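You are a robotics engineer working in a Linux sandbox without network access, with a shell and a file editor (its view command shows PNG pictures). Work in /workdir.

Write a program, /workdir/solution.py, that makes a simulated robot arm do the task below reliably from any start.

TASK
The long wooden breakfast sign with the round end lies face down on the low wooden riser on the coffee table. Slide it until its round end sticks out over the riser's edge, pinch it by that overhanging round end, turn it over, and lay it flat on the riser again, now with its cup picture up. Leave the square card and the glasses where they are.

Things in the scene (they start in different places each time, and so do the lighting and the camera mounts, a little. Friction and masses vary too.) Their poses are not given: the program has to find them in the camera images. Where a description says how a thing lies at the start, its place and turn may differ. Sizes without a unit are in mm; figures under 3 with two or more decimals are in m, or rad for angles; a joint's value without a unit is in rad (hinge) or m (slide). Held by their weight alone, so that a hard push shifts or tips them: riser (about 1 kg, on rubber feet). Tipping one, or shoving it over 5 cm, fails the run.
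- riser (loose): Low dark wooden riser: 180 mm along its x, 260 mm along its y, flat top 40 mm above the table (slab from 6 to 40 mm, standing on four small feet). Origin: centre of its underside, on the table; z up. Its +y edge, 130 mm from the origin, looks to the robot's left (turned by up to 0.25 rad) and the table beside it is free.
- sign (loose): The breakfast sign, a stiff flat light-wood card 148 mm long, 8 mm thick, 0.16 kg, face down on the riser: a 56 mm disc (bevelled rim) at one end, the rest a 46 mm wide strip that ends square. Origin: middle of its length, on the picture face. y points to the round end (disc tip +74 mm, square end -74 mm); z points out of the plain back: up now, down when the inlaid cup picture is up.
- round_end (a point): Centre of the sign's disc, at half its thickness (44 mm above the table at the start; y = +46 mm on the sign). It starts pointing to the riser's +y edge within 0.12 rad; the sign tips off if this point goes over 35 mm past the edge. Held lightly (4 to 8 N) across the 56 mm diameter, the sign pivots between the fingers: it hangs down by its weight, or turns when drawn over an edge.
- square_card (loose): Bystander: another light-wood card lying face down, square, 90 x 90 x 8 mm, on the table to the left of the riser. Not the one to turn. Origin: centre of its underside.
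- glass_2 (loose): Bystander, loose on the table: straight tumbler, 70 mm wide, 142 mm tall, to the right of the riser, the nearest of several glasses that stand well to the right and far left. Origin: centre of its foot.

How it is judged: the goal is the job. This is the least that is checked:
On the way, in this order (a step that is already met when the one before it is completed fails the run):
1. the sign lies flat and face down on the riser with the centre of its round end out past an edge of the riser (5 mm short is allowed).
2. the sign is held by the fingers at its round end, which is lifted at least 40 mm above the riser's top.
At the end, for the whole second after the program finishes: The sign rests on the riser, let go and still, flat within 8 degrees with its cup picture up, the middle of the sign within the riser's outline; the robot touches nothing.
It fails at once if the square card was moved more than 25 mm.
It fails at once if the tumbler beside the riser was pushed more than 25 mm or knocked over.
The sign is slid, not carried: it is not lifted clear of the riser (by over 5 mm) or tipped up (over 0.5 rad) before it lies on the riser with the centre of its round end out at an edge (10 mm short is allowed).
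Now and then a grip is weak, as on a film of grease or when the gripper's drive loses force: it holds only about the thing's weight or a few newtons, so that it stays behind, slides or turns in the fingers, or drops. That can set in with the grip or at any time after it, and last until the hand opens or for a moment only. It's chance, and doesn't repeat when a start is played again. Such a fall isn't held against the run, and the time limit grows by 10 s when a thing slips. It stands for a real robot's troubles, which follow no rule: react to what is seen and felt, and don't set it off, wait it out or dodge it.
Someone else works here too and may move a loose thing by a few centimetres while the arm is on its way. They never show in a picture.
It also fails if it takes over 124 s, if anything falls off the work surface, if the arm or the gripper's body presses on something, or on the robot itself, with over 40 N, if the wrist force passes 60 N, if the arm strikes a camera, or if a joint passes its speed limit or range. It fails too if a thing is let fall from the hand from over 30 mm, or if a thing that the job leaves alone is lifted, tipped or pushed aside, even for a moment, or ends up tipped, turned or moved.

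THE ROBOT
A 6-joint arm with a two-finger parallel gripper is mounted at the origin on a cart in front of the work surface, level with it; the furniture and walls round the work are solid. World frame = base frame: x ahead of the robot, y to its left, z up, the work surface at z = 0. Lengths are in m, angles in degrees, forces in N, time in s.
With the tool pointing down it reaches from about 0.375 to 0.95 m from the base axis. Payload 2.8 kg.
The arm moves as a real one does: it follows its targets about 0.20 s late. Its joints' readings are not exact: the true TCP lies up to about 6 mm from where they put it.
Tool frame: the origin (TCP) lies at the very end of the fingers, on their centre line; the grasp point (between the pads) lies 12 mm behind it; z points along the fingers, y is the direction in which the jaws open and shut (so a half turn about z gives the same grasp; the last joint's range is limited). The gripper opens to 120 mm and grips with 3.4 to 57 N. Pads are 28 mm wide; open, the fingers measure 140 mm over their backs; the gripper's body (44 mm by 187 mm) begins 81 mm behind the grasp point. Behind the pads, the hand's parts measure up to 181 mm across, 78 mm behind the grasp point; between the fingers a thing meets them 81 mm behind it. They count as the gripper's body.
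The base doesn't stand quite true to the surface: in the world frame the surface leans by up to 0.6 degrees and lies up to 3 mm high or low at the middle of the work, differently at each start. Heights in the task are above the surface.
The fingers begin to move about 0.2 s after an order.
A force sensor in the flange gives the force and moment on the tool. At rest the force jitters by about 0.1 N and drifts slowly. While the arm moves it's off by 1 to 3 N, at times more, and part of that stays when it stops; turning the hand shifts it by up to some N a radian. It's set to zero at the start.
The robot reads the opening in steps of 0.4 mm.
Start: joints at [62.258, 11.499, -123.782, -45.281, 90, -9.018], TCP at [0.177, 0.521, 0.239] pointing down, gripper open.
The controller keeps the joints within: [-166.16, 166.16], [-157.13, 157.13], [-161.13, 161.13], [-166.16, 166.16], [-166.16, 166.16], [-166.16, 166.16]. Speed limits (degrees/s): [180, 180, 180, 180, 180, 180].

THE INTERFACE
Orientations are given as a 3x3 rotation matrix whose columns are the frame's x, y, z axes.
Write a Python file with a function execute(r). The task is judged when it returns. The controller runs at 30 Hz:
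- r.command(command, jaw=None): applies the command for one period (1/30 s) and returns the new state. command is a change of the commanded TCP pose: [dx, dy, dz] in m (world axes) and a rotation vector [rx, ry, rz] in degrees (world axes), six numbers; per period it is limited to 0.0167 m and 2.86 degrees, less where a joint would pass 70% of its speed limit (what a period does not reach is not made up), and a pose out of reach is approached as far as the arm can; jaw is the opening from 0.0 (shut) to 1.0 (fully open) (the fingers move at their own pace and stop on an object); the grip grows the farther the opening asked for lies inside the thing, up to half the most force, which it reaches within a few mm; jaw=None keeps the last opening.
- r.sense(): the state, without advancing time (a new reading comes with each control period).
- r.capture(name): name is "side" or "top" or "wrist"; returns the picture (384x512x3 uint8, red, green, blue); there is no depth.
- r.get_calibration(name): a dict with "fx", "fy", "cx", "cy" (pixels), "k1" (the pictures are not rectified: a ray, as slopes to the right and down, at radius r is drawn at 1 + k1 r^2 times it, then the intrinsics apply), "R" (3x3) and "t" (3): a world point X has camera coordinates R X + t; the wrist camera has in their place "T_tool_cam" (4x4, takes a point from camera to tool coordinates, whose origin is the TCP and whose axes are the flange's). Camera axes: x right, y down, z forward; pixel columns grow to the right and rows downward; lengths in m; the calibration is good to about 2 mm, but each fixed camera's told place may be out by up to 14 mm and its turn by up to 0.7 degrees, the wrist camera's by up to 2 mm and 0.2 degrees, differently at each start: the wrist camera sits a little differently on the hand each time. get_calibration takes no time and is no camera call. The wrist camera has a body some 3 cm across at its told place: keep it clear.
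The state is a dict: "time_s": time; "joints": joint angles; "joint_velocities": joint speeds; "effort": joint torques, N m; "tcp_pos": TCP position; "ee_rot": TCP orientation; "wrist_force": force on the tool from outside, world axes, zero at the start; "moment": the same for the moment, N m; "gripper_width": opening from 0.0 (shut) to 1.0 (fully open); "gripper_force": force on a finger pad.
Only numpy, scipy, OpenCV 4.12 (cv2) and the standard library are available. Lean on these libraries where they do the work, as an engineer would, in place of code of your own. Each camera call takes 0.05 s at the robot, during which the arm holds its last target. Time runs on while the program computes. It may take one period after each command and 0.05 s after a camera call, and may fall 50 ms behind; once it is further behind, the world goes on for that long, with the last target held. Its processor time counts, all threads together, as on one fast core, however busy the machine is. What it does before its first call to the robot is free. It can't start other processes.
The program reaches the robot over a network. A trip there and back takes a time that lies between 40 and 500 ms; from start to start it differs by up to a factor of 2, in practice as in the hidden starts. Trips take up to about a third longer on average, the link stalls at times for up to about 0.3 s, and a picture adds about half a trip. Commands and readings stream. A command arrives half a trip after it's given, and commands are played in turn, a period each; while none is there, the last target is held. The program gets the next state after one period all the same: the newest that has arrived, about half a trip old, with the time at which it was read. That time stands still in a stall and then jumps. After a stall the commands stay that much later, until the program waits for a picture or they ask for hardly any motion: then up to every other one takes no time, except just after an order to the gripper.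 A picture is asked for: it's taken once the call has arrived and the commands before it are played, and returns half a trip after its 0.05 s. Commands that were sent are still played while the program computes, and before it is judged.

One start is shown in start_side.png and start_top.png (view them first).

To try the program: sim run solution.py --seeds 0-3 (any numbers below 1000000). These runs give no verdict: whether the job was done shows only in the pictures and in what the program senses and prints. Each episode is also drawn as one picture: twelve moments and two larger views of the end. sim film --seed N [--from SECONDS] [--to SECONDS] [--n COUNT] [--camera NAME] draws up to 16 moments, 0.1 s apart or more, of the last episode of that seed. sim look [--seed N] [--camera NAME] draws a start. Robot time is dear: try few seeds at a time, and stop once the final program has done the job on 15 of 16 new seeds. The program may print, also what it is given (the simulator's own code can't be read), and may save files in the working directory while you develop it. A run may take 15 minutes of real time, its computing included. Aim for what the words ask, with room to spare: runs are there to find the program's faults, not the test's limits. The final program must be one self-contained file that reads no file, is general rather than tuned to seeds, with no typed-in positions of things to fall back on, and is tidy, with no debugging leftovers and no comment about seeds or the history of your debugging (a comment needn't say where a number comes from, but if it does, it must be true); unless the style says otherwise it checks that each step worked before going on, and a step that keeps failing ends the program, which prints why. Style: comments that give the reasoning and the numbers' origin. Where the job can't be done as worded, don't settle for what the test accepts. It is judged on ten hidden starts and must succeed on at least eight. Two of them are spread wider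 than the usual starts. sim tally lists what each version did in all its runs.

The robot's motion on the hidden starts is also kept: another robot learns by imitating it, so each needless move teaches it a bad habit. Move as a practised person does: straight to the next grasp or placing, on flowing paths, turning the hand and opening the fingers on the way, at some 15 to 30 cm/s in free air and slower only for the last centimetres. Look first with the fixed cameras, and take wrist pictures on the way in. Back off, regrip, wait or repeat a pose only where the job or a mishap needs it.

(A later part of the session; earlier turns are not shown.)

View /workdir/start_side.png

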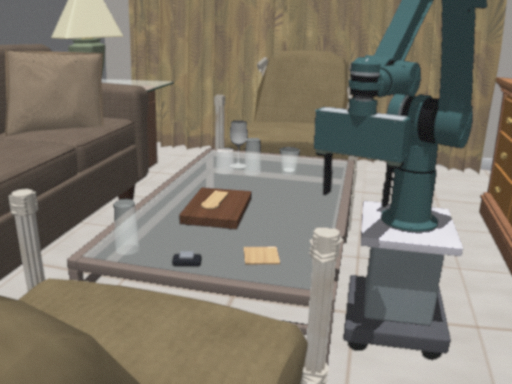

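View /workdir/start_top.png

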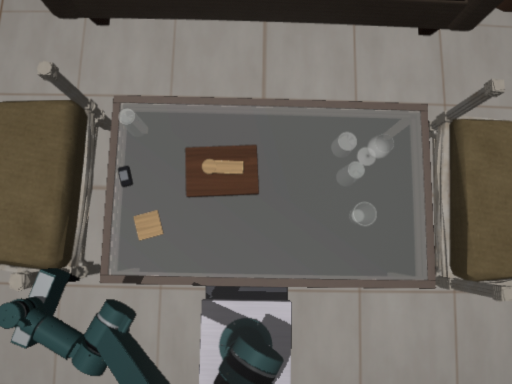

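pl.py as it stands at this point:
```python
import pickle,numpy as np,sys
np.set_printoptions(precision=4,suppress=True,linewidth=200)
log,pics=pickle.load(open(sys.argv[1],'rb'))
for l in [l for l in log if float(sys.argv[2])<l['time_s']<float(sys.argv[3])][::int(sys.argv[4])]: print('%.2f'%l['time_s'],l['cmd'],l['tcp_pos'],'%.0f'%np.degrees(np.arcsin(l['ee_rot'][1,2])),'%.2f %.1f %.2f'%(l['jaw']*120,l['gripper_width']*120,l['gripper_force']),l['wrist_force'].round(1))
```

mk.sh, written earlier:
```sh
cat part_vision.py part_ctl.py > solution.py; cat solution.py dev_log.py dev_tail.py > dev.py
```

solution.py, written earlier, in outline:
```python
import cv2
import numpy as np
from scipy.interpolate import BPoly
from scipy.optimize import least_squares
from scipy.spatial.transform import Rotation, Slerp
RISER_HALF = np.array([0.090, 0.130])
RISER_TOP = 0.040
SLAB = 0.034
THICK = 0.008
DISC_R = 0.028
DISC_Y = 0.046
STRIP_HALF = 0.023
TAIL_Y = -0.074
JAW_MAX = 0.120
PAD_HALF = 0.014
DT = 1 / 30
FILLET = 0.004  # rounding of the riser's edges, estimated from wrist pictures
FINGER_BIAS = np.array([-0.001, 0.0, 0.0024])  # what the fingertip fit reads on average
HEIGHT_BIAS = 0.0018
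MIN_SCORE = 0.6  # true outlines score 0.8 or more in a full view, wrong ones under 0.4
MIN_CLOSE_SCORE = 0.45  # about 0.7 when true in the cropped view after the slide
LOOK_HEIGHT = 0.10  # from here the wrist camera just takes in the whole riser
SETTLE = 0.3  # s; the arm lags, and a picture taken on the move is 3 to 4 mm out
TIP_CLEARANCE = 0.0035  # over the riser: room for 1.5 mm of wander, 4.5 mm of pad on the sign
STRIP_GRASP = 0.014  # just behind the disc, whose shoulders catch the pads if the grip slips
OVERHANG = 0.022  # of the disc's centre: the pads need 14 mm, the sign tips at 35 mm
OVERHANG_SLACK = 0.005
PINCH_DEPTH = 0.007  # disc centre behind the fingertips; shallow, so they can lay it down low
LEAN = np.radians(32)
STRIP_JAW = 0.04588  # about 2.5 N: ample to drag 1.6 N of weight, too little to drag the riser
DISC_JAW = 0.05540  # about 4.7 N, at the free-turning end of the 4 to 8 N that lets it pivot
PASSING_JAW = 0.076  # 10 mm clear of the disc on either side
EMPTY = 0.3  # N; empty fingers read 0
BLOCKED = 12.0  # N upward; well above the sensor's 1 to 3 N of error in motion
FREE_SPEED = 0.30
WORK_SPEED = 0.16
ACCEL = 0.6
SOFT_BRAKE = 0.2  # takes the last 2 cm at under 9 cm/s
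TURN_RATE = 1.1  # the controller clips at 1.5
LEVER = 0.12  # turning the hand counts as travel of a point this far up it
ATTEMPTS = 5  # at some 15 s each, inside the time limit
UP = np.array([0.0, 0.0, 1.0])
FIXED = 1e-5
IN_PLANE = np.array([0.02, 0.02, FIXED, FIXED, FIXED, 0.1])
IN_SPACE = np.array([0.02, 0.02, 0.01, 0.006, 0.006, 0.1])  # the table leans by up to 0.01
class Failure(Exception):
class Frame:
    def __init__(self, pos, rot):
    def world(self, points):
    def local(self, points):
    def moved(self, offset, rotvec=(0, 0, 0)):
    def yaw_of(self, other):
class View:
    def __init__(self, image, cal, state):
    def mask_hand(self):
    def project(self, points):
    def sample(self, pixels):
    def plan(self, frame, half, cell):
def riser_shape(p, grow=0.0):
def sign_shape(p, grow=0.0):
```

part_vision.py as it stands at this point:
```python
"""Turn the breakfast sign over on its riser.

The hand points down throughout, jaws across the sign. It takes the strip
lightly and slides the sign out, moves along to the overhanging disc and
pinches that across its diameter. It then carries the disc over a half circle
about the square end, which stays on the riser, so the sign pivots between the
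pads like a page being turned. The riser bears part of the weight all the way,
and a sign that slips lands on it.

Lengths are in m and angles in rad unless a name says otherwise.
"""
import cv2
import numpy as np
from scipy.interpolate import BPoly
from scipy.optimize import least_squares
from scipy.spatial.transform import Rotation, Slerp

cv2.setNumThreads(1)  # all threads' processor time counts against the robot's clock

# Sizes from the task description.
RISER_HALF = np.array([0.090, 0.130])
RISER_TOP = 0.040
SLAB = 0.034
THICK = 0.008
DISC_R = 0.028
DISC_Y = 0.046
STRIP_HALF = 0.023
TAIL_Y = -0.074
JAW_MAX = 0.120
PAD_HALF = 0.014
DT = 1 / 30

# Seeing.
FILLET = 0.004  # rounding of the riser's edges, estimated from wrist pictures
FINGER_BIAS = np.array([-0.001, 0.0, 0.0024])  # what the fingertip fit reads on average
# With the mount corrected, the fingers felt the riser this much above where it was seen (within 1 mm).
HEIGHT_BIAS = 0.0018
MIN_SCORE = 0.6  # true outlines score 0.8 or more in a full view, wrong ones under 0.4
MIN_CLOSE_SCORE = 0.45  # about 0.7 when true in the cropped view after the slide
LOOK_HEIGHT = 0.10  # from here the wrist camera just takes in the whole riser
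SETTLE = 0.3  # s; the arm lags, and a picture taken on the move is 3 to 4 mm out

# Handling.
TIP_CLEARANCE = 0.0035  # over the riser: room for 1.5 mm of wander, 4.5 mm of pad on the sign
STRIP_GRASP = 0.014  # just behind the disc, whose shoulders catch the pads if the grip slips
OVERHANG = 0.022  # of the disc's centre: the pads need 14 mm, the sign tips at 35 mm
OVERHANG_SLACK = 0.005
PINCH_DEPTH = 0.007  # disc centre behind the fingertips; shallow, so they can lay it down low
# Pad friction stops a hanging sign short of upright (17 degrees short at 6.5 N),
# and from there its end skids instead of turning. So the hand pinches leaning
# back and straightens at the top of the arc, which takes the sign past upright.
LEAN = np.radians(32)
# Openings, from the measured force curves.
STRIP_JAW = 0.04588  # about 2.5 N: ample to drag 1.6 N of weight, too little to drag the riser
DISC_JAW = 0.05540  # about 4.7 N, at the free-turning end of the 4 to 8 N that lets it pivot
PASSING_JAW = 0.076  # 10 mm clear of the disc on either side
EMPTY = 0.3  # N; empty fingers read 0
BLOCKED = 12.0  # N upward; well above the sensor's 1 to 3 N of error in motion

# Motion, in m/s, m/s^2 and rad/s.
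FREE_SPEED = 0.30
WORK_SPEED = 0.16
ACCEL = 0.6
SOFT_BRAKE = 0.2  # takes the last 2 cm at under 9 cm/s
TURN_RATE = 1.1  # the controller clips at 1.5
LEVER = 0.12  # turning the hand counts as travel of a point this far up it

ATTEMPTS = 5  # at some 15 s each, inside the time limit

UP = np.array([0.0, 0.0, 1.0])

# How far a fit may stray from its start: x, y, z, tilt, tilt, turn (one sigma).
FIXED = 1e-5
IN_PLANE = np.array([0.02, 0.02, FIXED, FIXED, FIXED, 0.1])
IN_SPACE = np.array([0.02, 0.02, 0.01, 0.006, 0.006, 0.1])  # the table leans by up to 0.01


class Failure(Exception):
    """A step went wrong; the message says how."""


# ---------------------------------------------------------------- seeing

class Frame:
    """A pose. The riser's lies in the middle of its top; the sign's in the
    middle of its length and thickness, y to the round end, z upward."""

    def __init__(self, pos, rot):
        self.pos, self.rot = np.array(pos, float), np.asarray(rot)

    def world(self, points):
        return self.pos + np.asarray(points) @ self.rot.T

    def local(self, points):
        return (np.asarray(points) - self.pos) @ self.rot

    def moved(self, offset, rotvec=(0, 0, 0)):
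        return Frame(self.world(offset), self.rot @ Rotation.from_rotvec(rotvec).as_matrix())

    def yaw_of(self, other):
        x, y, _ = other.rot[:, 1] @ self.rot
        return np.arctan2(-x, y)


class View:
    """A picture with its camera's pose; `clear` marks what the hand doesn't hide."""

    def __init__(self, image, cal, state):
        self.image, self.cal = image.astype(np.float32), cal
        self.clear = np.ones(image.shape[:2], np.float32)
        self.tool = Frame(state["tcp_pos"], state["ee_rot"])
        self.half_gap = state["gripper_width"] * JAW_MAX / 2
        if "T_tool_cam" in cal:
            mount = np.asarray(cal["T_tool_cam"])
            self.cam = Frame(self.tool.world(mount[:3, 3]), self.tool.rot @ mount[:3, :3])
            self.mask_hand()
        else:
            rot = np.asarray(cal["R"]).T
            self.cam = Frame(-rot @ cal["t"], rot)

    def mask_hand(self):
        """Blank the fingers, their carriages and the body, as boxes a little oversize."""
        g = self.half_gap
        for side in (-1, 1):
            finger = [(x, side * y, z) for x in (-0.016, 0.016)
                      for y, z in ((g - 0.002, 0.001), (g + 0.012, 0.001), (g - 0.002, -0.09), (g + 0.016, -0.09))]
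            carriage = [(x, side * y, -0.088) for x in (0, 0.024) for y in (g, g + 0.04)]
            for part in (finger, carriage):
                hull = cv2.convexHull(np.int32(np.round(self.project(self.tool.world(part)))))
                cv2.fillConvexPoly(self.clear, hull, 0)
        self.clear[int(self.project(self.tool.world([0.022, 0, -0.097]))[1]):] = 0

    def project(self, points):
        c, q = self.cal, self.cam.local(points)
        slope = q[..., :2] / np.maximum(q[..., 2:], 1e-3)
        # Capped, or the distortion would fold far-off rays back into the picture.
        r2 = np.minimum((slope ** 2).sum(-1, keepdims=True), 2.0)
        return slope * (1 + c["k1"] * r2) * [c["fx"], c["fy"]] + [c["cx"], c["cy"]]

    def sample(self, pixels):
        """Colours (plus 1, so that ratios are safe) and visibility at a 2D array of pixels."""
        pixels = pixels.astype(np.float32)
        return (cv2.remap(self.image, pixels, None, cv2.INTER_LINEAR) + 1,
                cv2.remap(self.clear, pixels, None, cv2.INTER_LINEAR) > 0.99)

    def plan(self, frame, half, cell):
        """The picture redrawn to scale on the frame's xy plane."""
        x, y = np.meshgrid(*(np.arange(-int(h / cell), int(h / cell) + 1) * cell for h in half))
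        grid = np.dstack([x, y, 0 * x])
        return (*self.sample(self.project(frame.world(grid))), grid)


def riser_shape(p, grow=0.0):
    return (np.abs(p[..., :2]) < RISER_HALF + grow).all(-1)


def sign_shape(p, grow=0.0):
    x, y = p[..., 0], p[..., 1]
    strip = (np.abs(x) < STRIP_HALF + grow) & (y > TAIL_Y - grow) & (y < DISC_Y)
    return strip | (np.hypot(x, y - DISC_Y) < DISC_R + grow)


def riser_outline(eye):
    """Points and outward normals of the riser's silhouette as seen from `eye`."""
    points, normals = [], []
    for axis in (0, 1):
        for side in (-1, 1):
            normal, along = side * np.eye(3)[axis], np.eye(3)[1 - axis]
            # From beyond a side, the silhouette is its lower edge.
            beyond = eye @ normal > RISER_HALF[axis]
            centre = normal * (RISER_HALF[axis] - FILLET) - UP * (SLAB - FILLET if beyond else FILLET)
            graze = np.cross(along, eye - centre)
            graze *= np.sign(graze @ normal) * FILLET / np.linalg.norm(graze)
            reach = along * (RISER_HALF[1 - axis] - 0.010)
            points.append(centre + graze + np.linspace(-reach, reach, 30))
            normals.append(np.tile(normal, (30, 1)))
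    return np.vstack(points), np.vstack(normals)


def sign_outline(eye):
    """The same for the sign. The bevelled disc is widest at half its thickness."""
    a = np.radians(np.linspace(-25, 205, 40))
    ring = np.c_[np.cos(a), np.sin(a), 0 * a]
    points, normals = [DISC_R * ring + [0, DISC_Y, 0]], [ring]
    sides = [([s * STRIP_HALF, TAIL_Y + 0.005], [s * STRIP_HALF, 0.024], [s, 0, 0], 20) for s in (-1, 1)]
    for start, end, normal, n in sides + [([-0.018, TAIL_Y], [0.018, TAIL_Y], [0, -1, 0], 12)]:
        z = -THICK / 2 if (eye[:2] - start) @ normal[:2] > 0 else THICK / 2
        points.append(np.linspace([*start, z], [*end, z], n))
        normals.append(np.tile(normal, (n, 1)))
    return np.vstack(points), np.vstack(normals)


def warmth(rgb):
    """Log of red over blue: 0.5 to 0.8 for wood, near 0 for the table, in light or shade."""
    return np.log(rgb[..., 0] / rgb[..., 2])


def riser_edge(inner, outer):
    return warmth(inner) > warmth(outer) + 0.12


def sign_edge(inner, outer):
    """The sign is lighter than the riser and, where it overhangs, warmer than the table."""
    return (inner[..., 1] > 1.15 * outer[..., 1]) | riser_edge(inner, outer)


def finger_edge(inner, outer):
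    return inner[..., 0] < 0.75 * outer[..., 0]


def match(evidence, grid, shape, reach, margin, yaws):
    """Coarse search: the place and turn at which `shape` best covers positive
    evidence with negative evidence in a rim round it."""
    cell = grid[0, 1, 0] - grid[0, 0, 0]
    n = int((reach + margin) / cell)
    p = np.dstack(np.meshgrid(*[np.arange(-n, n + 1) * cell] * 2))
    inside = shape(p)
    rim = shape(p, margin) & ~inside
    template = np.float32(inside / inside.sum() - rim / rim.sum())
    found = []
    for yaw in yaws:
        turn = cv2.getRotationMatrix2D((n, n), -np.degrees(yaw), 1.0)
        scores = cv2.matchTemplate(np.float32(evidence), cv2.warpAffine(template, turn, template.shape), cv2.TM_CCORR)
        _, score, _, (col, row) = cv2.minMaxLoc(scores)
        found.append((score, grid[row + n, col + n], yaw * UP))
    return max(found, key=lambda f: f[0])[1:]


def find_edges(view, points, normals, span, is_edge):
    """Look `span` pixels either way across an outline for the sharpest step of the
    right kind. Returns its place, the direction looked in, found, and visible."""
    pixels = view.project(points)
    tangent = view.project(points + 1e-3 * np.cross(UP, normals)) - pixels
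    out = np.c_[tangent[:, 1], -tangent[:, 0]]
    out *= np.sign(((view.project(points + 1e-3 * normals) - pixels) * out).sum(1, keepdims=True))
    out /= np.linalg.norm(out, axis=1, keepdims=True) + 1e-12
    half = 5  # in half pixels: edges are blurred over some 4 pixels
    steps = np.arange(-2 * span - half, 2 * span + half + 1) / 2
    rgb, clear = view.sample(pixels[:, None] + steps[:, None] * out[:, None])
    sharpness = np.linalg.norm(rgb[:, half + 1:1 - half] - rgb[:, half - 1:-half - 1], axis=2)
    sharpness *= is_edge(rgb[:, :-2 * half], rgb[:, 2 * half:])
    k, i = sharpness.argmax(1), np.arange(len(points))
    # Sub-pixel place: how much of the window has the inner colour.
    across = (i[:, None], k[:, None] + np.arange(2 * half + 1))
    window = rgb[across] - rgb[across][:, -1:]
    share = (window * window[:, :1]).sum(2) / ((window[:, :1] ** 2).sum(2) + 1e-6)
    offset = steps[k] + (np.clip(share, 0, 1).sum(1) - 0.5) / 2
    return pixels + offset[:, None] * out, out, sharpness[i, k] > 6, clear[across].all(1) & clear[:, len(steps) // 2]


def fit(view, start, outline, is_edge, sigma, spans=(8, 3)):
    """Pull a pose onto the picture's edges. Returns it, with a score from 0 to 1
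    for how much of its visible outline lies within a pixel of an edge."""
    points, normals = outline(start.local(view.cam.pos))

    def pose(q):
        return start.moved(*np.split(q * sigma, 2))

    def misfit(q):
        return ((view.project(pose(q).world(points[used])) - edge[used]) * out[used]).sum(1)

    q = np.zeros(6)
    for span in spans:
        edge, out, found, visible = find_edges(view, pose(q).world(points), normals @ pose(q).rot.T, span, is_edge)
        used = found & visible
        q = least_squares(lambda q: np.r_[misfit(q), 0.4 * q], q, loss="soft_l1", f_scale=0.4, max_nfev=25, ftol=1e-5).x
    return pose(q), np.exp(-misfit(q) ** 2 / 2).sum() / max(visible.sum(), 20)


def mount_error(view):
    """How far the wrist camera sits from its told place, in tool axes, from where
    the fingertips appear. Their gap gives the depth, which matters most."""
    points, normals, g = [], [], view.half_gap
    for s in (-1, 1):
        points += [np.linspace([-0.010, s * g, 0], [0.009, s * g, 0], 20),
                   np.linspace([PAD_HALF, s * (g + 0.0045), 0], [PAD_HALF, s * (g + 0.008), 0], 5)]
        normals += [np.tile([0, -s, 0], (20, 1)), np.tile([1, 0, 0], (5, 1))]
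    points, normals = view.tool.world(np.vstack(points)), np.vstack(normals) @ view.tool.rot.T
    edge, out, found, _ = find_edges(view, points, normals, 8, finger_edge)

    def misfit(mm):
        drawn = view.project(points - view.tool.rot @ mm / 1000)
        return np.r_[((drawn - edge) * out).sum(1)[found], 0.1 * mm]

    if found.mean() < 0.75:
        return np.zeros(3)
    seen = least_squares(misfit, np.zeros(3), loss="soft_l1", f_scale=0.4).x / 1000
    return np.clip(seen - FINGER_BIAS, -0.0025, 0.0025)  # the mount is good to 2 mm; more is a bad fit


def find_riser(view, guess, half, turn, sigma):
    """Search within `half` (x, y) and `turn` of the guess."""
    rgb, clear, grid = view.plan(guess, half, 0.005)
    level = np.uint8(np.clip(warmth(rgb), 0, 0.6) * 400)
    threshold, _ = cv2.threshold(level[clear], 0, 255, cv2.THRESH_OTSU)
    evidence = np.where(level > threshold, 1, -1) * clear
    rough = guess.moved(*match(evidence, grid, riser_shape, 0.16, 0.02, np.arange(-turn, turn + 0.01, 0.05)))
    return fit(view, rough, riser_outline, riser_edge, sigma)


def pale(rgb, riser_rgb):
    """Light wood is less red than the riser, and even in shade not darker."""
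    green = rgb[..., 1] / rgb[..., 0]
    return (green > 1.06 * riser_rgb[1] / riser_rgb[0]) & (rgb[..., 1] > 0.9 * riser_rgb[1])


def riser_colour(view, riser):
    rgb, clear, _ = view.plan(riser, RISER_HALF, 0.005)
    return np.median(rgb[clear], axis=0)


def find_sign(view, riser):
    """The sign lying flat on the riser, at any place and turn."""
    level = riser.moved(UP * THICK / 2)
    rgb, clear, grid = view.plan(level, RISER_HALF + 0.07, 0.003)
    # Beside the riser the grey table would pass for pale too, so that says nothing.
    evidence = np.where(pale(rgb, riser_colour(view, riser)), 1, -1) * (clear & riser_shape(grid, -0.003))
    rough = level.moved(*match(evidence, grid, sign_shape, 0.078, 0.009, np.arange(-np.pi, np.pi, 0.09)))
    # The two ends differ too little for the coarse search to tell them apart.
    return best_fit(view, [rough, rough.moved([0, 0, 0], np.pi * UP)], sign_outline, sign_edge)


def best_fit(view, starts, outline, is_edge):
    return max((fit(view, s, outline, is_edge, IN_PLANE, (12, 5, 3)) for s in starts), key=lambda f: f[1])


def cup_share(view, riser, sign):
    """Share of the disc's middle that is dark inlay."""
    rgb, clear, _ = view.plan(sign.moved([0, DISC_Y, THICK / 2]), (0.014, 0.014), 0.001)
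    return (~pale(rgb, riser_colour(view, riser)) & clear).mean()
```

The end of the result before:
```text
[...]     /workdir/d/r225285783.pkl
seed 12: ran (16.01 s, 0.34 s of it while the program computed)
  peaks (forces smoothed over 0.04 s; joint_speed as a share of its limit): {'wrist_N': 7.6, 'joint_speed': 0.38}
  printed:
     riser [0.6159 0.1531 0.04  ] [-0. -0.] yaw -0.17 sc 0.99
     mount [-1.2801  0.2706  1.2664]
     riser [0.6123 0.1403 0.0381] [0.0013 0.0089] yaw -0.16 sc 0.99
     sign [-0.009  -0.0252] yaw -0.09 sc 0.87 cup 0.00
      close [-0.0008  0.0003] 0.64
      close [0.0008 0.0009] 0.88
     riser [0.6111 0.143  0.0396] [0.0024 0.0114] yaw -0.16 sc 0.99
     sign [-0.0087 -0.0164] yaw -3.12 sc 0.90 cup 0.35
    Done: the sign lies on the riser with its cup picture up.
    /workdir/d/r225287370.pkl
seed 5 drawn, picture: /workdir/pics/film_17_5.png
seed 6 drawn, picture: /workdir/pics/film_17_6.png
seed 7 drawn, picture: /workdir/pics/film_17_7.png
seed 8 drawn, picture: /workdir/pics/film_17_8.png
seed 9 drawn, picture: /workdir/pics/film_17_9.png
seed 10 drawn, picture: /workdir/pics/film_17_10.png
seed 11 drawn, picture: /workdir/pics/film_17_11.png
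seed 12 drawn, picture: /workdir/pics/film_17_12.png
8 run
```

```bash
cd /workdir; cat > arc.py <<'E'
import pickle,numpy as np,sys,cv2
img=np.full((900,1400,3),255,np.uint8)
for k,f in enumerate(sys.argv[1:]):
    log,pics=pickle.load(open(f,'rb'))
    L=[l for l in log if abs(l['gripper_width']*120-55.6)<.5 and l['gripper_force']>1]
    R=L[0]['ee_rot']; ex=R[:,1]; ey=np.cross([0,0,1],ex)
    P=np.array([l['tcp_pos']-.007*l['ee_rot'][:,2] for l in L]); P=(P-P[3])@np.c_[ex,ey,[0,0,1]]*1000
    F=np.array([l['wrist_force']-L[3]['wrist_force'] for l in L])@np.c_[ex,ey,[0,0,1]]
    u=-(P[:,1]+124); th=np.degrees(np.arctan2(P[:,2]+4,-u)); rad=np.hypot(np.maximum(abs(u)-4,0),P[:,2]+4)-120
    print(f)
    sel=[np.argmin(abs(th-t)) for t in range(40,160,7)]
    for n,v in (('th',th),('rad',rad),('x',P[:,0]),('lean',np.degrees([np.arcsin(l['ee_rot'][:,2]@ey) for l in L])),('Fx',F[:,0]),('Fy',F[:,1]),('Fz',F[:,2])): print('%5s'%n,' '.join('%5.1f'%x for x in v[sel]))
E
python3 arc.py d/r225285304.pkl d/r225285428.pkl d/r225255760.pkl d/r225257079.pkl d/r225169297.pkl
cat > res.py <<'E'
import pickle,sys
from solution import *
np.set_printoptions(precision=1,suppress=True,linewidth=250)
o=[]
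for f in sys.argv[1:]:
    log,pics=pickle.load(open(f,'rb'))
    g,_=find_riser(View(*pics[0][1:]),Frame([.6,0,.04],np.eye(3)),(.45,.6),.6,IN_PLANE)
    v=View(*pics[1][1:]); m=mount_error(v); v.cam.pos+=v.tool.rot@m+HEIGHT_BIAS*UP
    R,_=find_riser(v,g,(.27,.27),.3,IN_SPACE); S,sc=find_sign(v,R)
    v2=View(*pics[2][1:]); v2.cam.pos+=v2.tool.rot@m+HEIGHT_BIAS*UP
    R2,s2=best_fit(v2,[R],riser_outline,riser_edge); goal=R.moved([R.local(S.pos)[0],.106,.004]); S2,s3=best_fit(v2,[goal],sign_outline,sign_edge)
    row=[]
    for vv,items in ((v,[(S,sign_outline,sign_edge)]),(v2,[(R2,riser_outline,riser_edge),(S2,sign_outline,sign_edge)])):
        big=cv2.resize(np.uint8(vv.image),None,fx=2,fy=2,interpolation=cv2.INTER_CUBIC)
        for F,ol,ed in items:
            p,n=ol(F.local(vv.cam.pos)); e,out,fo,vis=find_edges(vv,F.world(p),n@F.rot.T,3,ed); px=vv.project(F.world(p)); r=((e-px)*out).sum(1)
            print(np.where(fo,r,9)[vis][::2])
            for q,a,b in zip(px[vis],fo[vis],r[vis]): cv2.circle(big,tuple(np.int32(q*2+.5)),2,(0,160,0) if a and abs(b)<1 else (255,0,0) if a else (0,0,255),-1)
        row.append(big[200:680,180:880])
    o.append(np.hstack(row))
cv2.imwrite('v.png',np.vstack(o)[...,::-1])
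E
python3 res.py d/r225285304.pkl d/r225256182.pkl d/r225285428.pkl
```

View /workdir/v.png

```text
d/r225285304.pkl
   th  41.5  46.2  52.3  61.0  70.1  76.1  83.0  89.5  95.5 101.6 109.1 116.1 124.6 131.9 138.6 145.0 152.5 160.0
  rad   5.8   5.6   4.2   1.1   0.6  -0.1  -0.7   0.0   0.6   1.3   2.8   5.4   3.2  -2.7  -9.7 -16.6 -23.7 -29.4
    x   2.1   2.1   1.3  -0.8  -0.4  -0.6  -0.7  -0.2   0.4   0.9   0.9   2.0   2.7   2.6   2.6   2.6   2.7   2.2
 lean -32.0 -32.0 -31.9 -30.5 -26.4 -22.7 -18.0 -13.5  -9.6  -6.1  -3.0  -1.5  -0.9  -0.8  -0.7  -0.7  -0.6  -0.6
   Fx   0.2   2.2   1.0   0.3   0.8   2.5   0.8   0.7   0.8   1.8   0.8   1.4   1.4   1.2   0.3   0.8   1.6   0.8
   Fy   0.2   1.2   1.2   0.5   1.0   0.5   0.1   1.7   0.7   0.1   1.1   0.1  -0.5  -0.5  -1.1  -0.0   0.4  -0.3
   Fz  -2.2  -1.3  -2.2  -1.8  -1.9  -1.6  -2.1   1.4   2.2   2.6  -1.7   0.4  -1.3  -0.8  -1.0  -2.2  -1.2  -1.9
d/r225285428.pkl
   th  39.7  47.8  53.4  60.7  68.2  75.2  83.0  88.0  95.5 103.5 110.5 117.6 124.4 132.0 136.7 143.6 151.8 159.1
  rad   2.3   1.4   0.9  -0.3  -2.7  -4.5  -4.2  -3.2  -1.4   0.8   3.7   5.9   0.9  -8.1 -11.4 -18.0 -25.4 -30.0
    x   1.3   0.9   0.5  -0.3  -3.0  -4.5  -4.0  -3.4  -2.6  -2.4  -2.6  -0.9  -1.6  -3.5  -2.1  -1.2  -1.0  -0.1
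 lean -32.2 -32.2 -32.1 -30.5 -27.0 -22.7 -17.7 -14.4  -9.9  -5.5  -2.6  -1.5  -0.6  -0.1  -0.1  -0.1  -0.0  -0.1
   Fx   0.4   1.0   0.3   1.0   0.2   1.1   0.3  -0.4  -0.7  -0.5   0.2  -0.4   0.9  -0.3  -0.4   0.2  -0.2   0.7
   Fy  -0.6   0.1  -0.8  -0.7   0.7  -1.1   0.1   0.3  -0.2  -1.1  -1.6  -3.3  -2.3  -0.2  -2.2  -2.4  -1.9  -1.9
   Fz  -3.8  -2.3  -2.0  -2.0  -2.5  -2.9   0.2   2.6   6.0   3.5  -0.8   5.4  -0.4  -2.0  -0.7  -1.8  -2.2  -2.1
d/r225255760.pkl
   th  40.8  46.7  54.9  62.0  67.2  74.4  82.5  89.0  95.0 103.5 109.8 117.7 124.4 131.8 138.0 144.1 150.8 158.9
  rad   5.0   4.7   2.5   0.7   0.4  -0.3  -0.6  -0.7  -0.9  -0.9   1.4   4.8   2.5  -3.2  -9.4 -15.9 -22.4 -28.9
    x   1.8   1.9   0.5  -0.6  -0.2  -0.2   0.2   0.1   0.0  -0.3   0.2   2.7   3.0   2.9   2.9   2.9   2.8   1.7
 lean -31.7 -31.7 -31.5 -29.8 -27.5 -23.4 -18.0 -13.6  -9.6  -4.8  -2.4  -1.2  -0.7  -0.5  -0.4  -0.4  -0.4  -0.3
   Fx  -0.7   1.0  -0.5  -0.9   0.4   0.3   0.2   0.7  -0.7   0.1  -0.1  -0.0  -0.0   0.7   0.0  -0.5  -0.5  -0.1
   Fy   1.0   1.2  -0.3   0.2   0.1   0.0   0.8  -0.3  -0.3  -1.1  -2.1  -3.4  -2.1  -1.9  -2.7  -2.1  -1.8  -1.4
   Fz  -2.6  -1.0  -1.1  -1.0  -0.2   0.1   3.3   2.1   0.8  -0.1  -0.5   2.8   1.0   0.3   0.0   0.3  -0.1   0.1
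d/r225257079.pkl
   th  39.5  45.2  53.4  61.7  66.9  74.8  81.8  88.8  93.7 103.8 109.1 117.1 122.9 130.9 137.5 144.8 152.2 159.7
  rad   2.8   2.1   0.8  -0.2  -0.2  -0.5  -0.6  -0.5  -0.7   0.5   1.3   5.6   5.1  -3.8 -10.7 -18.3 -25.1 -30.4
    x   0.8   0.2  -0.9  -1.3  -1.1  -1.0  -1.0  -1.1  -1.3  -1.1  -1.0  -0.0   2.6   0.6   0.1   0.0   0.1   0.0
 lean -32.2 -32.2 -32.2 -30.6 -28.5 -24.1 -19.5 -14.7 -11.4  -5.5  -3.4  -1.4  -0.6  -0.4  -0.3  -0.3  -0.3  -0.2
   Fx   1.1   1.2   1.6   1.4   1.5   1.9   0.1   1.3   1.6   1.2   0.8   1.1   0.9   0.5   1.3   2.0   1.5   1.6
   Fy   0.7   0.4  -0.0   0.4   0.7   0.0   1.0   0.9   1.0   1.1   0.8  -0.8   0.1   0.8  -0.3   0.0   0.8  -0.5
   Fz  -2.5  -2.4  -2.6  -2.6  -2.2  -1.3  -0.8  -1.2  -0.9  -1.1  -0.9  -1.6   1.2  -0.8  -0.4  -2.1  -1.7  -1.7
d/r225169297.pkl
   th  41.1  46.5  54.8  61.0  68.7  75.6  82.5  88.4  97.0 103.7 110.9 116.4 122.9 130.4 138.7 145.2 151.3 158.0
  rad   5.9   5.5   3.4   1.9   1.5   1.0   0.7   0.8   1.0   1.5   5.0   7.9   8.8  -0.7  -8.8 -15.9 -22.0 -27.6
    x   2.0   1.8   0.5  -1.0  -0.9  -1.1  -1.2  -1.3  -1.2  -1.1   0.1   2.0   4.8   1.3   1.9   1.7   1.1   0.1
 lean -32.1 -32.1 -32.0 -30.8 -27.5 -23.3 -18.6 -14.5  -8.8  -5.0  -2.4  -1.6  -1.2  -0.7  -0.6  -0.6  -0.5  -0.4
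   Fx   0.3  -0.0   1.0  -1.4   0.9  -0.1   0.4   1.1   0.4   0.2  -0.0  -1.8   1.0  -0.8   0.6   0.4   0.2  -0.0
   Fy   0.8  -0.2   0.1   0.8   0.5   0.7  -0.3   0.0  -1.0  -0.9  -0.5  -1.6  -3.0  -0.8  -0.7  -0.5  -1.1  -0.1
   Fz  -1.7  -2.0  -0.6  -2.5  -2.0  -1.9  -2.0  -0.5  -1.3  -0.5   1.2   6.6   7.0  -0.3   0.2  -0.0  -0.7   0.1
[-0.3 -1.  -0.5 -0.9 -0.7 -0.3 -0.2  0.1 -0.2 -0.1  0.2 -0.2 -0.1 -0.3 -2.9 -0.7 -0.8 -0.3 -0.2 -0.2 -0.  -0.  -0.1 -0.1 -0.1 -0.1 -0.2 -0.2 -0.1 -0.1 -0.  -0.1  0.2 -0.1 -0.   0.1 -0.2 -0.   0.1 -0.1 -0.3 -0.2 -0.3 -0.3 -0.3 -0.3]
[ 1.5  1.8  1.5  1.3  1.3  1.4  0.   0.  -0.  -0.  -0.   9.   9.   9.   9.   9.   9.  -0.   0.  -0.  -0. ]
[ 0.9  0.9  1.1  0.4  0.1  0.2 -0.   0.4 -0.1  0.   0.2 -0.2  0.   0.1 -0.2  0.4  0.3  0.8  1.1  0.8 -0.   0.3  0.  -0.1  0.1]
[-2.1 -2.  -1.5 -1.5  0.4 -1.1 -1.  -0.8 -1.  -0.3  0.1 -0.  -0.5 -0.4 -0.7 -0.3 -1.2 -0.5 -0.6 -1.2 -0.3 -0.4 -0.3 -0.5 -0.3 -0.2 -2.2 -0.3 -0.3 -0.3 -0.1 -0.4 -0.5 -0.1 -0.5 -0.5 -0.3 -0.2 -0.4 -0.2 -1.5 -1.6 -1.6 -1.7 -1.7 -1.6]
[ 0.6  0.7  0.7  0.9  1.   0.8  0.  -0.   0.   0.   9.   9.   9.   9.   9.  -0.6 -0.1 -0.  -0.  -0.   0.3]
[-2.1 -0.4 -0.1  0.6  1.8 -0.8 -0.9 -0.4 -0.4  0.2  0.4  0.2  0.2  0.1 -0.6 -0.2 -0.8  1.1  1.  -0.8 -0.2  0.  -0.2 -0.  -0.5]
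[-1.7 -1.7 -1.3 -1.5 -0.7 -0.6  0.1 -0.4 -0.5 -0.3 -0.3 -0.4 -0.2 -0.2 -0.6 -0.7 -0.9 -1.1 -1.  -1.6 -0.4 -0.4 -0.1 -0.1 -0.4 -0.4 -0.2 -0.4 -0.4 -0.  -0.1 -0.3 -0.4 -0.4 -0.4  0.  -0.4 -0.3 -0.4 -0.3 -1.7 -1.7 -1.7 -1.7 -1.7 -1.8]
[ 0.3  0.3  0.3  0.4  0.3  0.2  0.1  0.1  0.2  0.2  0.2  0.3 -1.2 -3.  -1.9 -3.8 -2.7 -0.9  0.6  0.6  0.6]
[-2.4 -2.8 -2.3 -2.  -0.8 -0.8 -0.4  0.2 -0.3  0.1  0.5  0.3  0.2  0.2 -0.8 -1.  -1.9 -2.4 -2.6 -2.6 -0.2 -0.  -0.1 -0.9 -0.6]
```

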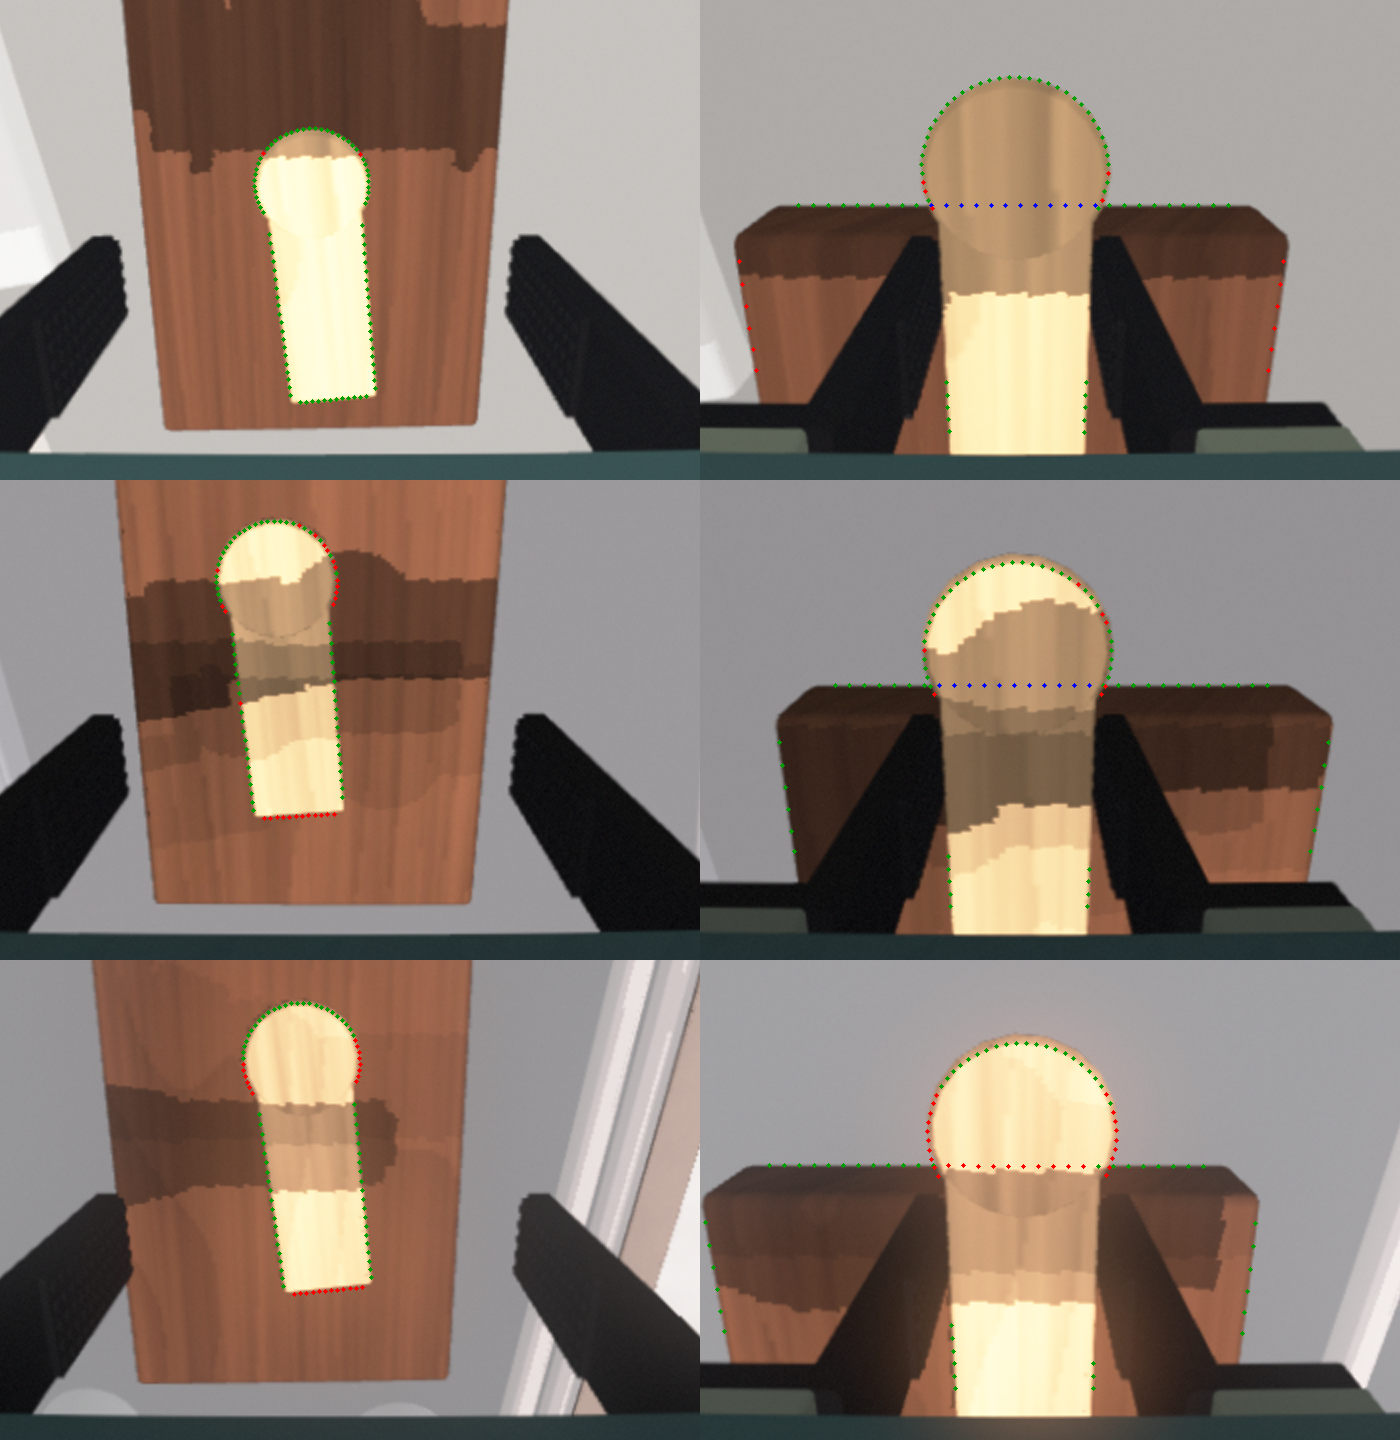

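```bash
cd /workdir; sed -i 's|np.exp(-misfit(q) \*\* 2 / 2).sum()|np.exp(-(misfit(q) / EDGE_TOLERANCE) ** 2).sum()|; s|lies within a pixel of an edge|lies on an edge|' part_vision.py
sed -i 's|^MIN_SCORE = |EDGE_TOLERANCE = 3.0  # pixels; the bevel moves the disc'"'"'s sharpest edge by up to 2\nMIN_SCORE = |' part_vision.py; sh mk.sh
cat > sc.py <<'E'
import pickle,sys,glob
from solution import *
np.set_printoptions(precision=2,suppress=True,linewidth=250)
for f in sorted(glob.glob('d/r2252*.pkl')):
    log,pics=pickle.load(open(f,'rb'))
    g,s0=find_riser(View(*pics[0][1:]),Frame([.6,0,.04],np.eye(3)),(.45,.6),.6,IN_PLANE)
    v=View(*pics[1][1:]); m=mount_error(v); v.cam.pos+=v.tool.rot@m+HEIGHT_BIAS*UP
    R,s1=find_riser(v,g,(.27,.27),.3,IN_SPACE); S,sc=find_sign(v,R)
    rev=best_fit(v,[S.moved([0,0,0],np.pi*UP)],sign_outline,sign_edge)[1]
    v2=View(*pics[2][1:]); v2.cam.pos+=v2.tool.rot@m+HEIGHT_BIAS*UP
    goal=R.moved([R.local(S.pos)[0],.106,.004])
    a=[best_fit(v2,[R.moved([0,y,0])],riser_outline,riser_edge) for y in np.arange(-.06,.061,.0075)]
    b=[best_fit(v2,[goal.moved([0,y,0])],sign_outline,sign_edge) for y in np.arange(-.06,.061,.0075)]
    def rep(a,F):
        ok=[abs(F.local(x.pos)[1])<.004 for x,_ in a]; return '%d right %.2f wrong %.2f'%(sum(ok),min(s for (x,s),o in zip(a,ok) if o),max(s for (x,s),o in zip(a,ok) if not o))
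    Fm=np.array([l['wrist_force'] for l in log]); k=np.linalg.norm(Fm,axis=1).argmax()
    hop=[l['wrist_force'][2] for l in log if 60<l['gripper_width']*120<77 and l['jaw']<.7 and l['jaw']>.4]
    print(f,'top %.2f riser %.2f sign %.2f rev %.2f'%(s0,s1,sc,rev),'| R',rep(a,R),'| S',rep(b,goal),'| peak',Fm[k],'t %.1f z %.3f'%(log[k]['time_s'],log[k]['tcp_pos'][2]),'hop %.1f'%max(hop))
E
python3 sc.py; python3 pl.py d/r225285304.pkl 11.5 13.8 1
```

```text
d/r225255760.pkl top 1.00 riser 1.00 sign 0.96 rev 0.65 | R 3 right 0.66 wrong 0.28 | S 5 right 0.85 wrong 0.57 | peak [-7.4   0.32  9.24] t 9.1 z 0.039 hop 9.2
d/r225256182.pkl top 0.99 riser 1.00 sign 0.91 rev 0.64 | R 3 right 0.72 wrong 0.35 | S 3 right 0.94 wrong 0.56 | peak [-1.83 -0.08  6.47] t 11.6 z 0.149 hop 0.9
d/r225257079.pkl top 0.99 riser 1.00 sign 0.96 rev 0.64 | R 4 right 0.71 wrong 0.29 | S 4 right 0.83 wrong 0.63 | peak [-3.51 -0.95  6.77] t 9.2 z 0.039 hop 6.8
d/r225259765.pkl top 1.00 riser 1.00 sign 0.96 rev 0.65 | R 3 right 0.70 wrong 0.55 | S 4 right 0.80 wrong 0.67 | peak [3.67 1.94 5.82] t 13.3 z 0.148 hop 3.0
d/r225285304.pkl top 1.00 riser 1.00 sign 0.98 rev 0.65 | R 4 right 0.65 wrong 0.29 | S 5 right 0.94 wrong 0.61 | peak [-8.98 -0.71  9.14] t 8.7 z 0.040 hop 9.9
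d/r225285428.pkl top 1.00 riser 1.00 sign 0.92 rev 0.65 | R 4 right 0.31 wrong 0.35 | S 4 right 0.82 wrong 0.64 | peak [-2.58  1.97  8.91] t 12.6 z 0.148 hop 1.9
d/r225285783.pkl top 1.00 riser 1.00 sign 0.98 rev 0.63 | R 3 right 0.70 wrong 0.32 | S 4 right 0.93 wrong 0.40 | peak [-4.83 -1.39  5.49] t 9.3 z 0.035 hop 5.5
d/r225287370.pkl top 1.00 riser 1.00 sign 0.96 rev 0.65 | R 3 right 0.71 wrong 0.33 | S 5 right 0.93 wrong 0.52 | peak [-3.19 -1.8   7.93] t 11.8 z 0.147 hop 2.5
11.51 [ 0.3361 -0.5634 -0.089 ] [0.5226 0.0185 0.147 ] -24 55.40 55.7 4.69 [ 0.   0.2 -1.2]
11.53 [ 0.3353 -0.568  -0.0899] [0.522  0.0153 0.1476] -23 55.40 55.7 4.69 [ 0.   1.5 -2.1]
11.57 [ 0.3344 -0.5726 -0.0909] [0.5211 0.011  0.1484] -22 55.40 55.7 4.69 [ 1.1 -0.3 -0.4]
11.60 [ 0.3336 -0.5773 -0.0922] [0.5203 0.0067 0.1489] -21 55.40 55.7 4.69 [-0.1  0.  -0.1]
11.62 [ 0.3327 -0.5821 -0.0938] [0.5197 0.0036 0.1493] -20 55.40 55.7 4.69 [-0.3 -0.2 -0.3]
11.68 [ 0.3318 -0.5869 -0.0957] [ 0.5186 -0.0028  0.1498] -17 55.40 55.7 4.69 [-0.7 -0.4 -0.8]
11.70 [ 0.3309 -0.5917 -0.0978] [ 0.5181 -0.006   0.15  ] -16 55.40 55.7 4.69 [-0.5 -0.2 -0.4]
11.73 [ 0.33   -0.5963 -0.1003] [ 0.5175 -0.0102  0.1504] -15 55.40 55.7 4.69 [-0.7 -0.   2. ]
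11.78 [ 0.3292 -0.6006 -0.1032] [ 0.5169 -0.0156  0.1508] -13 55.40 55.7 4.69 [-0.4  1.2  2.6]
11.79 [ 0.3284 -0.6046 -0.1065] [ 0.5166 -0.0177  0.1509] -12 55.40 55.7 4.69 [-1.3  1.1  2.7]
11.82 [ 0.3277 -0.6083 -0.1103] [ 0.516  -0.0221  0.151 ] -11 55.40 55.7 4.69 [-1.1  0.8  2.8]
11.87 [ 0.3271 -0.6115 -0.1144] [ 0.5152 -0.0276  0.151 ] -9 55.40 55.7 4.69 [-0.5  0.2  3.4]
11.90 [ 0.3265 -0.6141 -0.119 ] [ 0.5146 -0.0321  0.1508] -8 55.40 55.7 4.69 [-1.1 -0.5  3.5]
11.93 [ 0.326  -0.6163 -0.1238] [ 0.5141 -0.0355  0.1506] -7 55.40 55.7 4.69 [-0.5  0.1  3. ]
11.96 [ 0.3256 -0.6181 -0.1287] [ 0.5135 -0.0401  0.1502] -6 55.40 55.7 4.69 [ 0.4 -0.6  3.8]
12.01 [ 0.3253 -0.6194 -0.1338] [ 0.5124 -0.0473  0.1492] -4 55.40 55.7 4.69 [-0.4  0.   3.4]
12.04 [ 0.325  -0.6204 -0.1389] [ 0.5115 -0.0521  0.1484] -3 55.40 55.7 4.70 [ 0.4 -0.8  1.5]
12.07 [ 0.3248 -0.6211 -0.1437] [ 0.5107 -0.0555  0.1478] -3 55.40 55.7 4.70 [-0.5  0.6 -0.5]
12.10 [ 0.3247 -0.6216 -0.1484] [ 0.5098 -0.0599  0.1472] -2 55.40 55.7 4.69 [-0.2 -0.4 -1. ]
12.11 [ 0.3245 -0.6219 -0.1529] [ 0.5097 -0.0611  0.1471] -2 55.40 55.7 4.69 [-0.7  0.6 -0.3]
12.18 [ 0.3244 -0.6221 -0.1571] [ 0.5091 -0.0707  0.1447] -1 55.40 55.7 4.69 [-0.1 -0.5  1.7]
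12.21 [ 0.3243 -0.6223 -0.1612] [ 0.5086 -0.0754  0.1427] -1 55.40 55.7 4.69 [ 0.  -2.7  1.9]
12.23 [ 0.3242 -0.6224 -0.165 ] [ 0.5083 -0.0785  0.1408] -1 55.40 55.7 4.69 [ 0.2 -1.9  1.2]
12.26 [ 0.3241 -0.6224 -0.1686] [ 0.5079 -0.0813  0.1385] -1 55.40 55.7 4.70 [-0.1 -1.1  1. ]
12.30 [ 0.3241 -0.6225 -0.172 ] [ 0.5069 -0.0856  0.1339] -1 55.40 55.7 4.69 [-0.1 -1.1 -0. ]
12.34 [ 0.324  -0.6225 -0.1752] [ 0.506  -0.0895  0.1287] -1 55.40 55.7 4.69 [ 0.8 -0.6 -0. ]
12.38 [ 0.324  -0.6225 -0.1781] [ 0.5054 -0.0922  0.1244] -1 55.40 55.7 4.69 [-0.9 -0.1  1.2]
12.41 [ 0.3239 -0.6226 -0.1809] [ 0.5049 -0.0944  0.1198] -1 55.40 55.7 4.69 [-0.4 -1.1  0.5]
12.44 [ 0.3238 -0.6226 -0.1834] [ 0.5045 -0.0963  0.1151] -1 55.40 55.7 4.69 [-0.6 -1.   0. ]
12.47 [ 0.3238 -0.6227 -0.1857] [ 0.5041 -0.0979  0.1103] -1 55.40 55.7 4.69 [-1.6  0.1 -0.4]
12.51 [ 0.3238 -0.6227 -0.1878] [ 0.5038 -0.0991  0.1055] -1 55.40 55.7 4.68 [-1.4 -1.5  0.2]
12.54 [ 0.3237 -0.6228 -0.1896] [ 0.5035 -0.1001  0.1007] -0 55.40 55.7 4.68 [-1.  -0.9 -0.4]
12.57 [ 0.3237 -0.6228 -0.1912] [ 0.5033 -0.1007  0.0973] -0 55.40 55.7 4.68 [-1.6 -0.4 -0.7]
12.61 [ 0.3236 -0.6229 -0.1927] [ 0.5031 -0.1014  0.0917] -0 55.40 55.7 4.68 [-0.7 -0.5 -1. ]
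12.63 [ 0.3236 -0.6229 -0.1939] [ 0.503  -0.1018  0.0885] -0 55.40 55.7 4.68 [-0.1 -0.1 -0.6]
12.67 [ 0.3236 -0.623  -0.1948] [ 0.5029 -0.1021  0.0844] -0 55.40 55.7 4.68 [ 0.6 -0.6 -1.4]
12.71 [ 0.3236 -0.623  -0.1955] [ 0.5027 -0.1024  0.0795] -0 55.40 55.7 4.67 [-0.2 -0.7 -0.1]
12.73 [ 0.3236 -0.623  -0.1959] [ 0.5027 -0.1025  0.0767] -0 55.40 55.7 4.67 [ 0.1 -0.3  0. ]
12.77 [ 0.3235 -0.623  -0.1962] [ 0.5025 -0.1027  0.0732] -0 55.40 55.7 4.67 [ 0.6 -0.5 -0.9]
12.81 [ 0.3235 -0.623  -0.1966] [ 0.5021 -0.1027  0.0689] -0 55.40 55.7 4.67 [ 0.4 -0.6 -0.4]
12.82 [ 0.3235 -0.623  -0.1966] [ 0.502  -0.1027  0.0673] -0 55.40 55.7 4.67 [-0.4 -0.1 -0.1]
12.88 [ 0.3235 -0.623  -0.1966] [ 0.5019 -0.1025  0.0629] -0 55.40 55.7 4.67 [-0.8 -0.8 -0.7]
12.91 [ 0.3235 -0.623  -0.1966] [ 0.5019 -0.1024  0.0601] -0 55.40 55.7 4.67 [ 1.5 -0.7  0.3]
12.94 [ 0.3235 -0.623  -0.1966] [ 0.5016 -0.1024  0.0574] -0 55.40 55.7 4.67 [ 0.5 -0.5 -0.8]
12.96 [ 0.3235 -0.623  -0.1966] [ 0.5014 -0.1023  0.056 ] -0 120.00 55.7 4.67 [ 0.1 -0.8  0.4]
12.96 [ 0.3235 -0.623  -0.1966] [ 0.5014 -0.1023  0.056 ] -0 120.00 55.7 4.67 [ 0.1 -0.8  0.4]
12.96 [ 0.3235 -0.623  -0.1966] [ 0.5014 -0.1023  0.056 ] -0 120.00 55.7 4.67 [ 0.1 -0.8  0.4]
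12.96 [ 0.3235 -0.623  -0.1966] [ 0.5014 -0.1023  0.056 ] -0 120.00 55.7 4.67 [ 0.1 -0.8  0.4]
13.08 [ 0.3235 -0.623  -0.1962] [ 0.5001 -0.1021  0.0479] -0 120.00 55.7 4.68 [-0.   0.3 -0.6]
13.12 [ 0.3235 -0.623  -0.1954] [ 0.4998 -0.102   0.0464] -0 120.00 55.7 4.68 [-0.3 -0.3 -0.1]
13.17 [ 0.3235 -0.623  -0.1938] [ 0.4996 -0.102   0.0447] -0 120.00 55.7 4.68 [-0.1 -0.4 -0.5]
13.18 [ 0.3236 -0.6229 -0.1916] [ 0.4995 -0.102   0.0443] -0 120.00 55.7 4.68 [-0.3 -0.5 -0.1]
13.24 [ 0.3236 -0.6227 -0.1888] [ 0.4994 -0.102   0.0432] -0 120.00 55.7 4.68 [-0.1 -0.5  0.1]
13.27 [ 0.3236 -0.6224 -0.1854] [ 0.4994 -0.102   0.0428] 0 120.00 55.7 4.68 [-0.2 -0.6 -0.8]
13.30 [ 0.3237 -0.6219 -0.1814] [ 0.4993 -0.102   0.0425] 0 120.00 55.7 4.68 [-0.4 -0.5 -0.7]
13.34 [ 0.3239 -0.621  -0.1768] [ 0.4993 -0.102   0.0423] 0 120.00 55.7 4.68 [-0.4 -0.6 -1. ]
13.38 [ 0.3241 -0.6198 -0.1716] [ 0.4993 -0.102   0.0422] 0 120.00 55.7 4.68 [-0.2 -0.2 -1. ]
13.41 [ 0.3244 -0.618  -0.1659] [ 0.4993 -0.102   0.0421] 0 120.00 55.7 4.68 [-0.2 -0.4 -0.9]
13.43 [ 0.3248 -0.6157 -0.1598] [ 0.4993 -0.102   0.042 ] 0 120.00 55.7 4.68 [-0.3 -0.3 -1.1]
13.46 [ 0.3254 -0.6126 -0.1533] [ 0.4993 -0.102   0.042 ] 0 120.00 55.7 4.68 [-0.1 -0.5 -0.9]
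13.51 [ 0.3261 -0.6088 -0.1466] [ 0.4995 -0.1019  0.042 ] 0 120.00 60.2 0.00 [-0.3 -0.   0.1]
13.53 [ 0.3269 -0.604  -0.1396] [ 0.4996 -0.102   0.0421] 0 120.00 65.0 0.00 [0.  0.5 0.4]
13.57 [ 0.3279 -0.5988 -0.1331] [ 0.4996 -0.102   0.0421] 0 120.00 73.3 0.00 [-0.5  0.1  0.5]
13.61 [ 0.3288 -0.5935 -0.1274] [ 0.4994 -0.1019  0.042 ] 0 120.00 84.1 0.00 [-0.3 -0.   0.2]
13.64 [ 0.3297 -0.5884 -0.1224] [ 0.4994 -0.1019  0.0423] 0 120.00 93.4 0.00 [-0.3 -0.3 -0.2]
13.66 [ 0.3306 -0.5835 -0.1181] [ 0.4993 -0.1019  0.0427] 0 120.00 97.9 0.00 [-0.6 -0.1 -0.4]
13.68 [ 0.3314 -0.579  -0.1144] [ 0.4994 -0.102   0.0439] 0 120.00 105.0 0.00 [-1.2 -0.  -0.9]
13.73 [ 0.3321 -0.5748 -0.1112] [ 0.5001 -0.1021  0.0477] 0 120.00 114.7 0.00 [-0.1 -0.2 -1.3]
13.78 [ 0.3328 -0.571  -0.1085] [ 0.5006 -0.1024  0.0522] 0 120.00 117.7 0.00 [-0.8 -0.8 -1.3]
```

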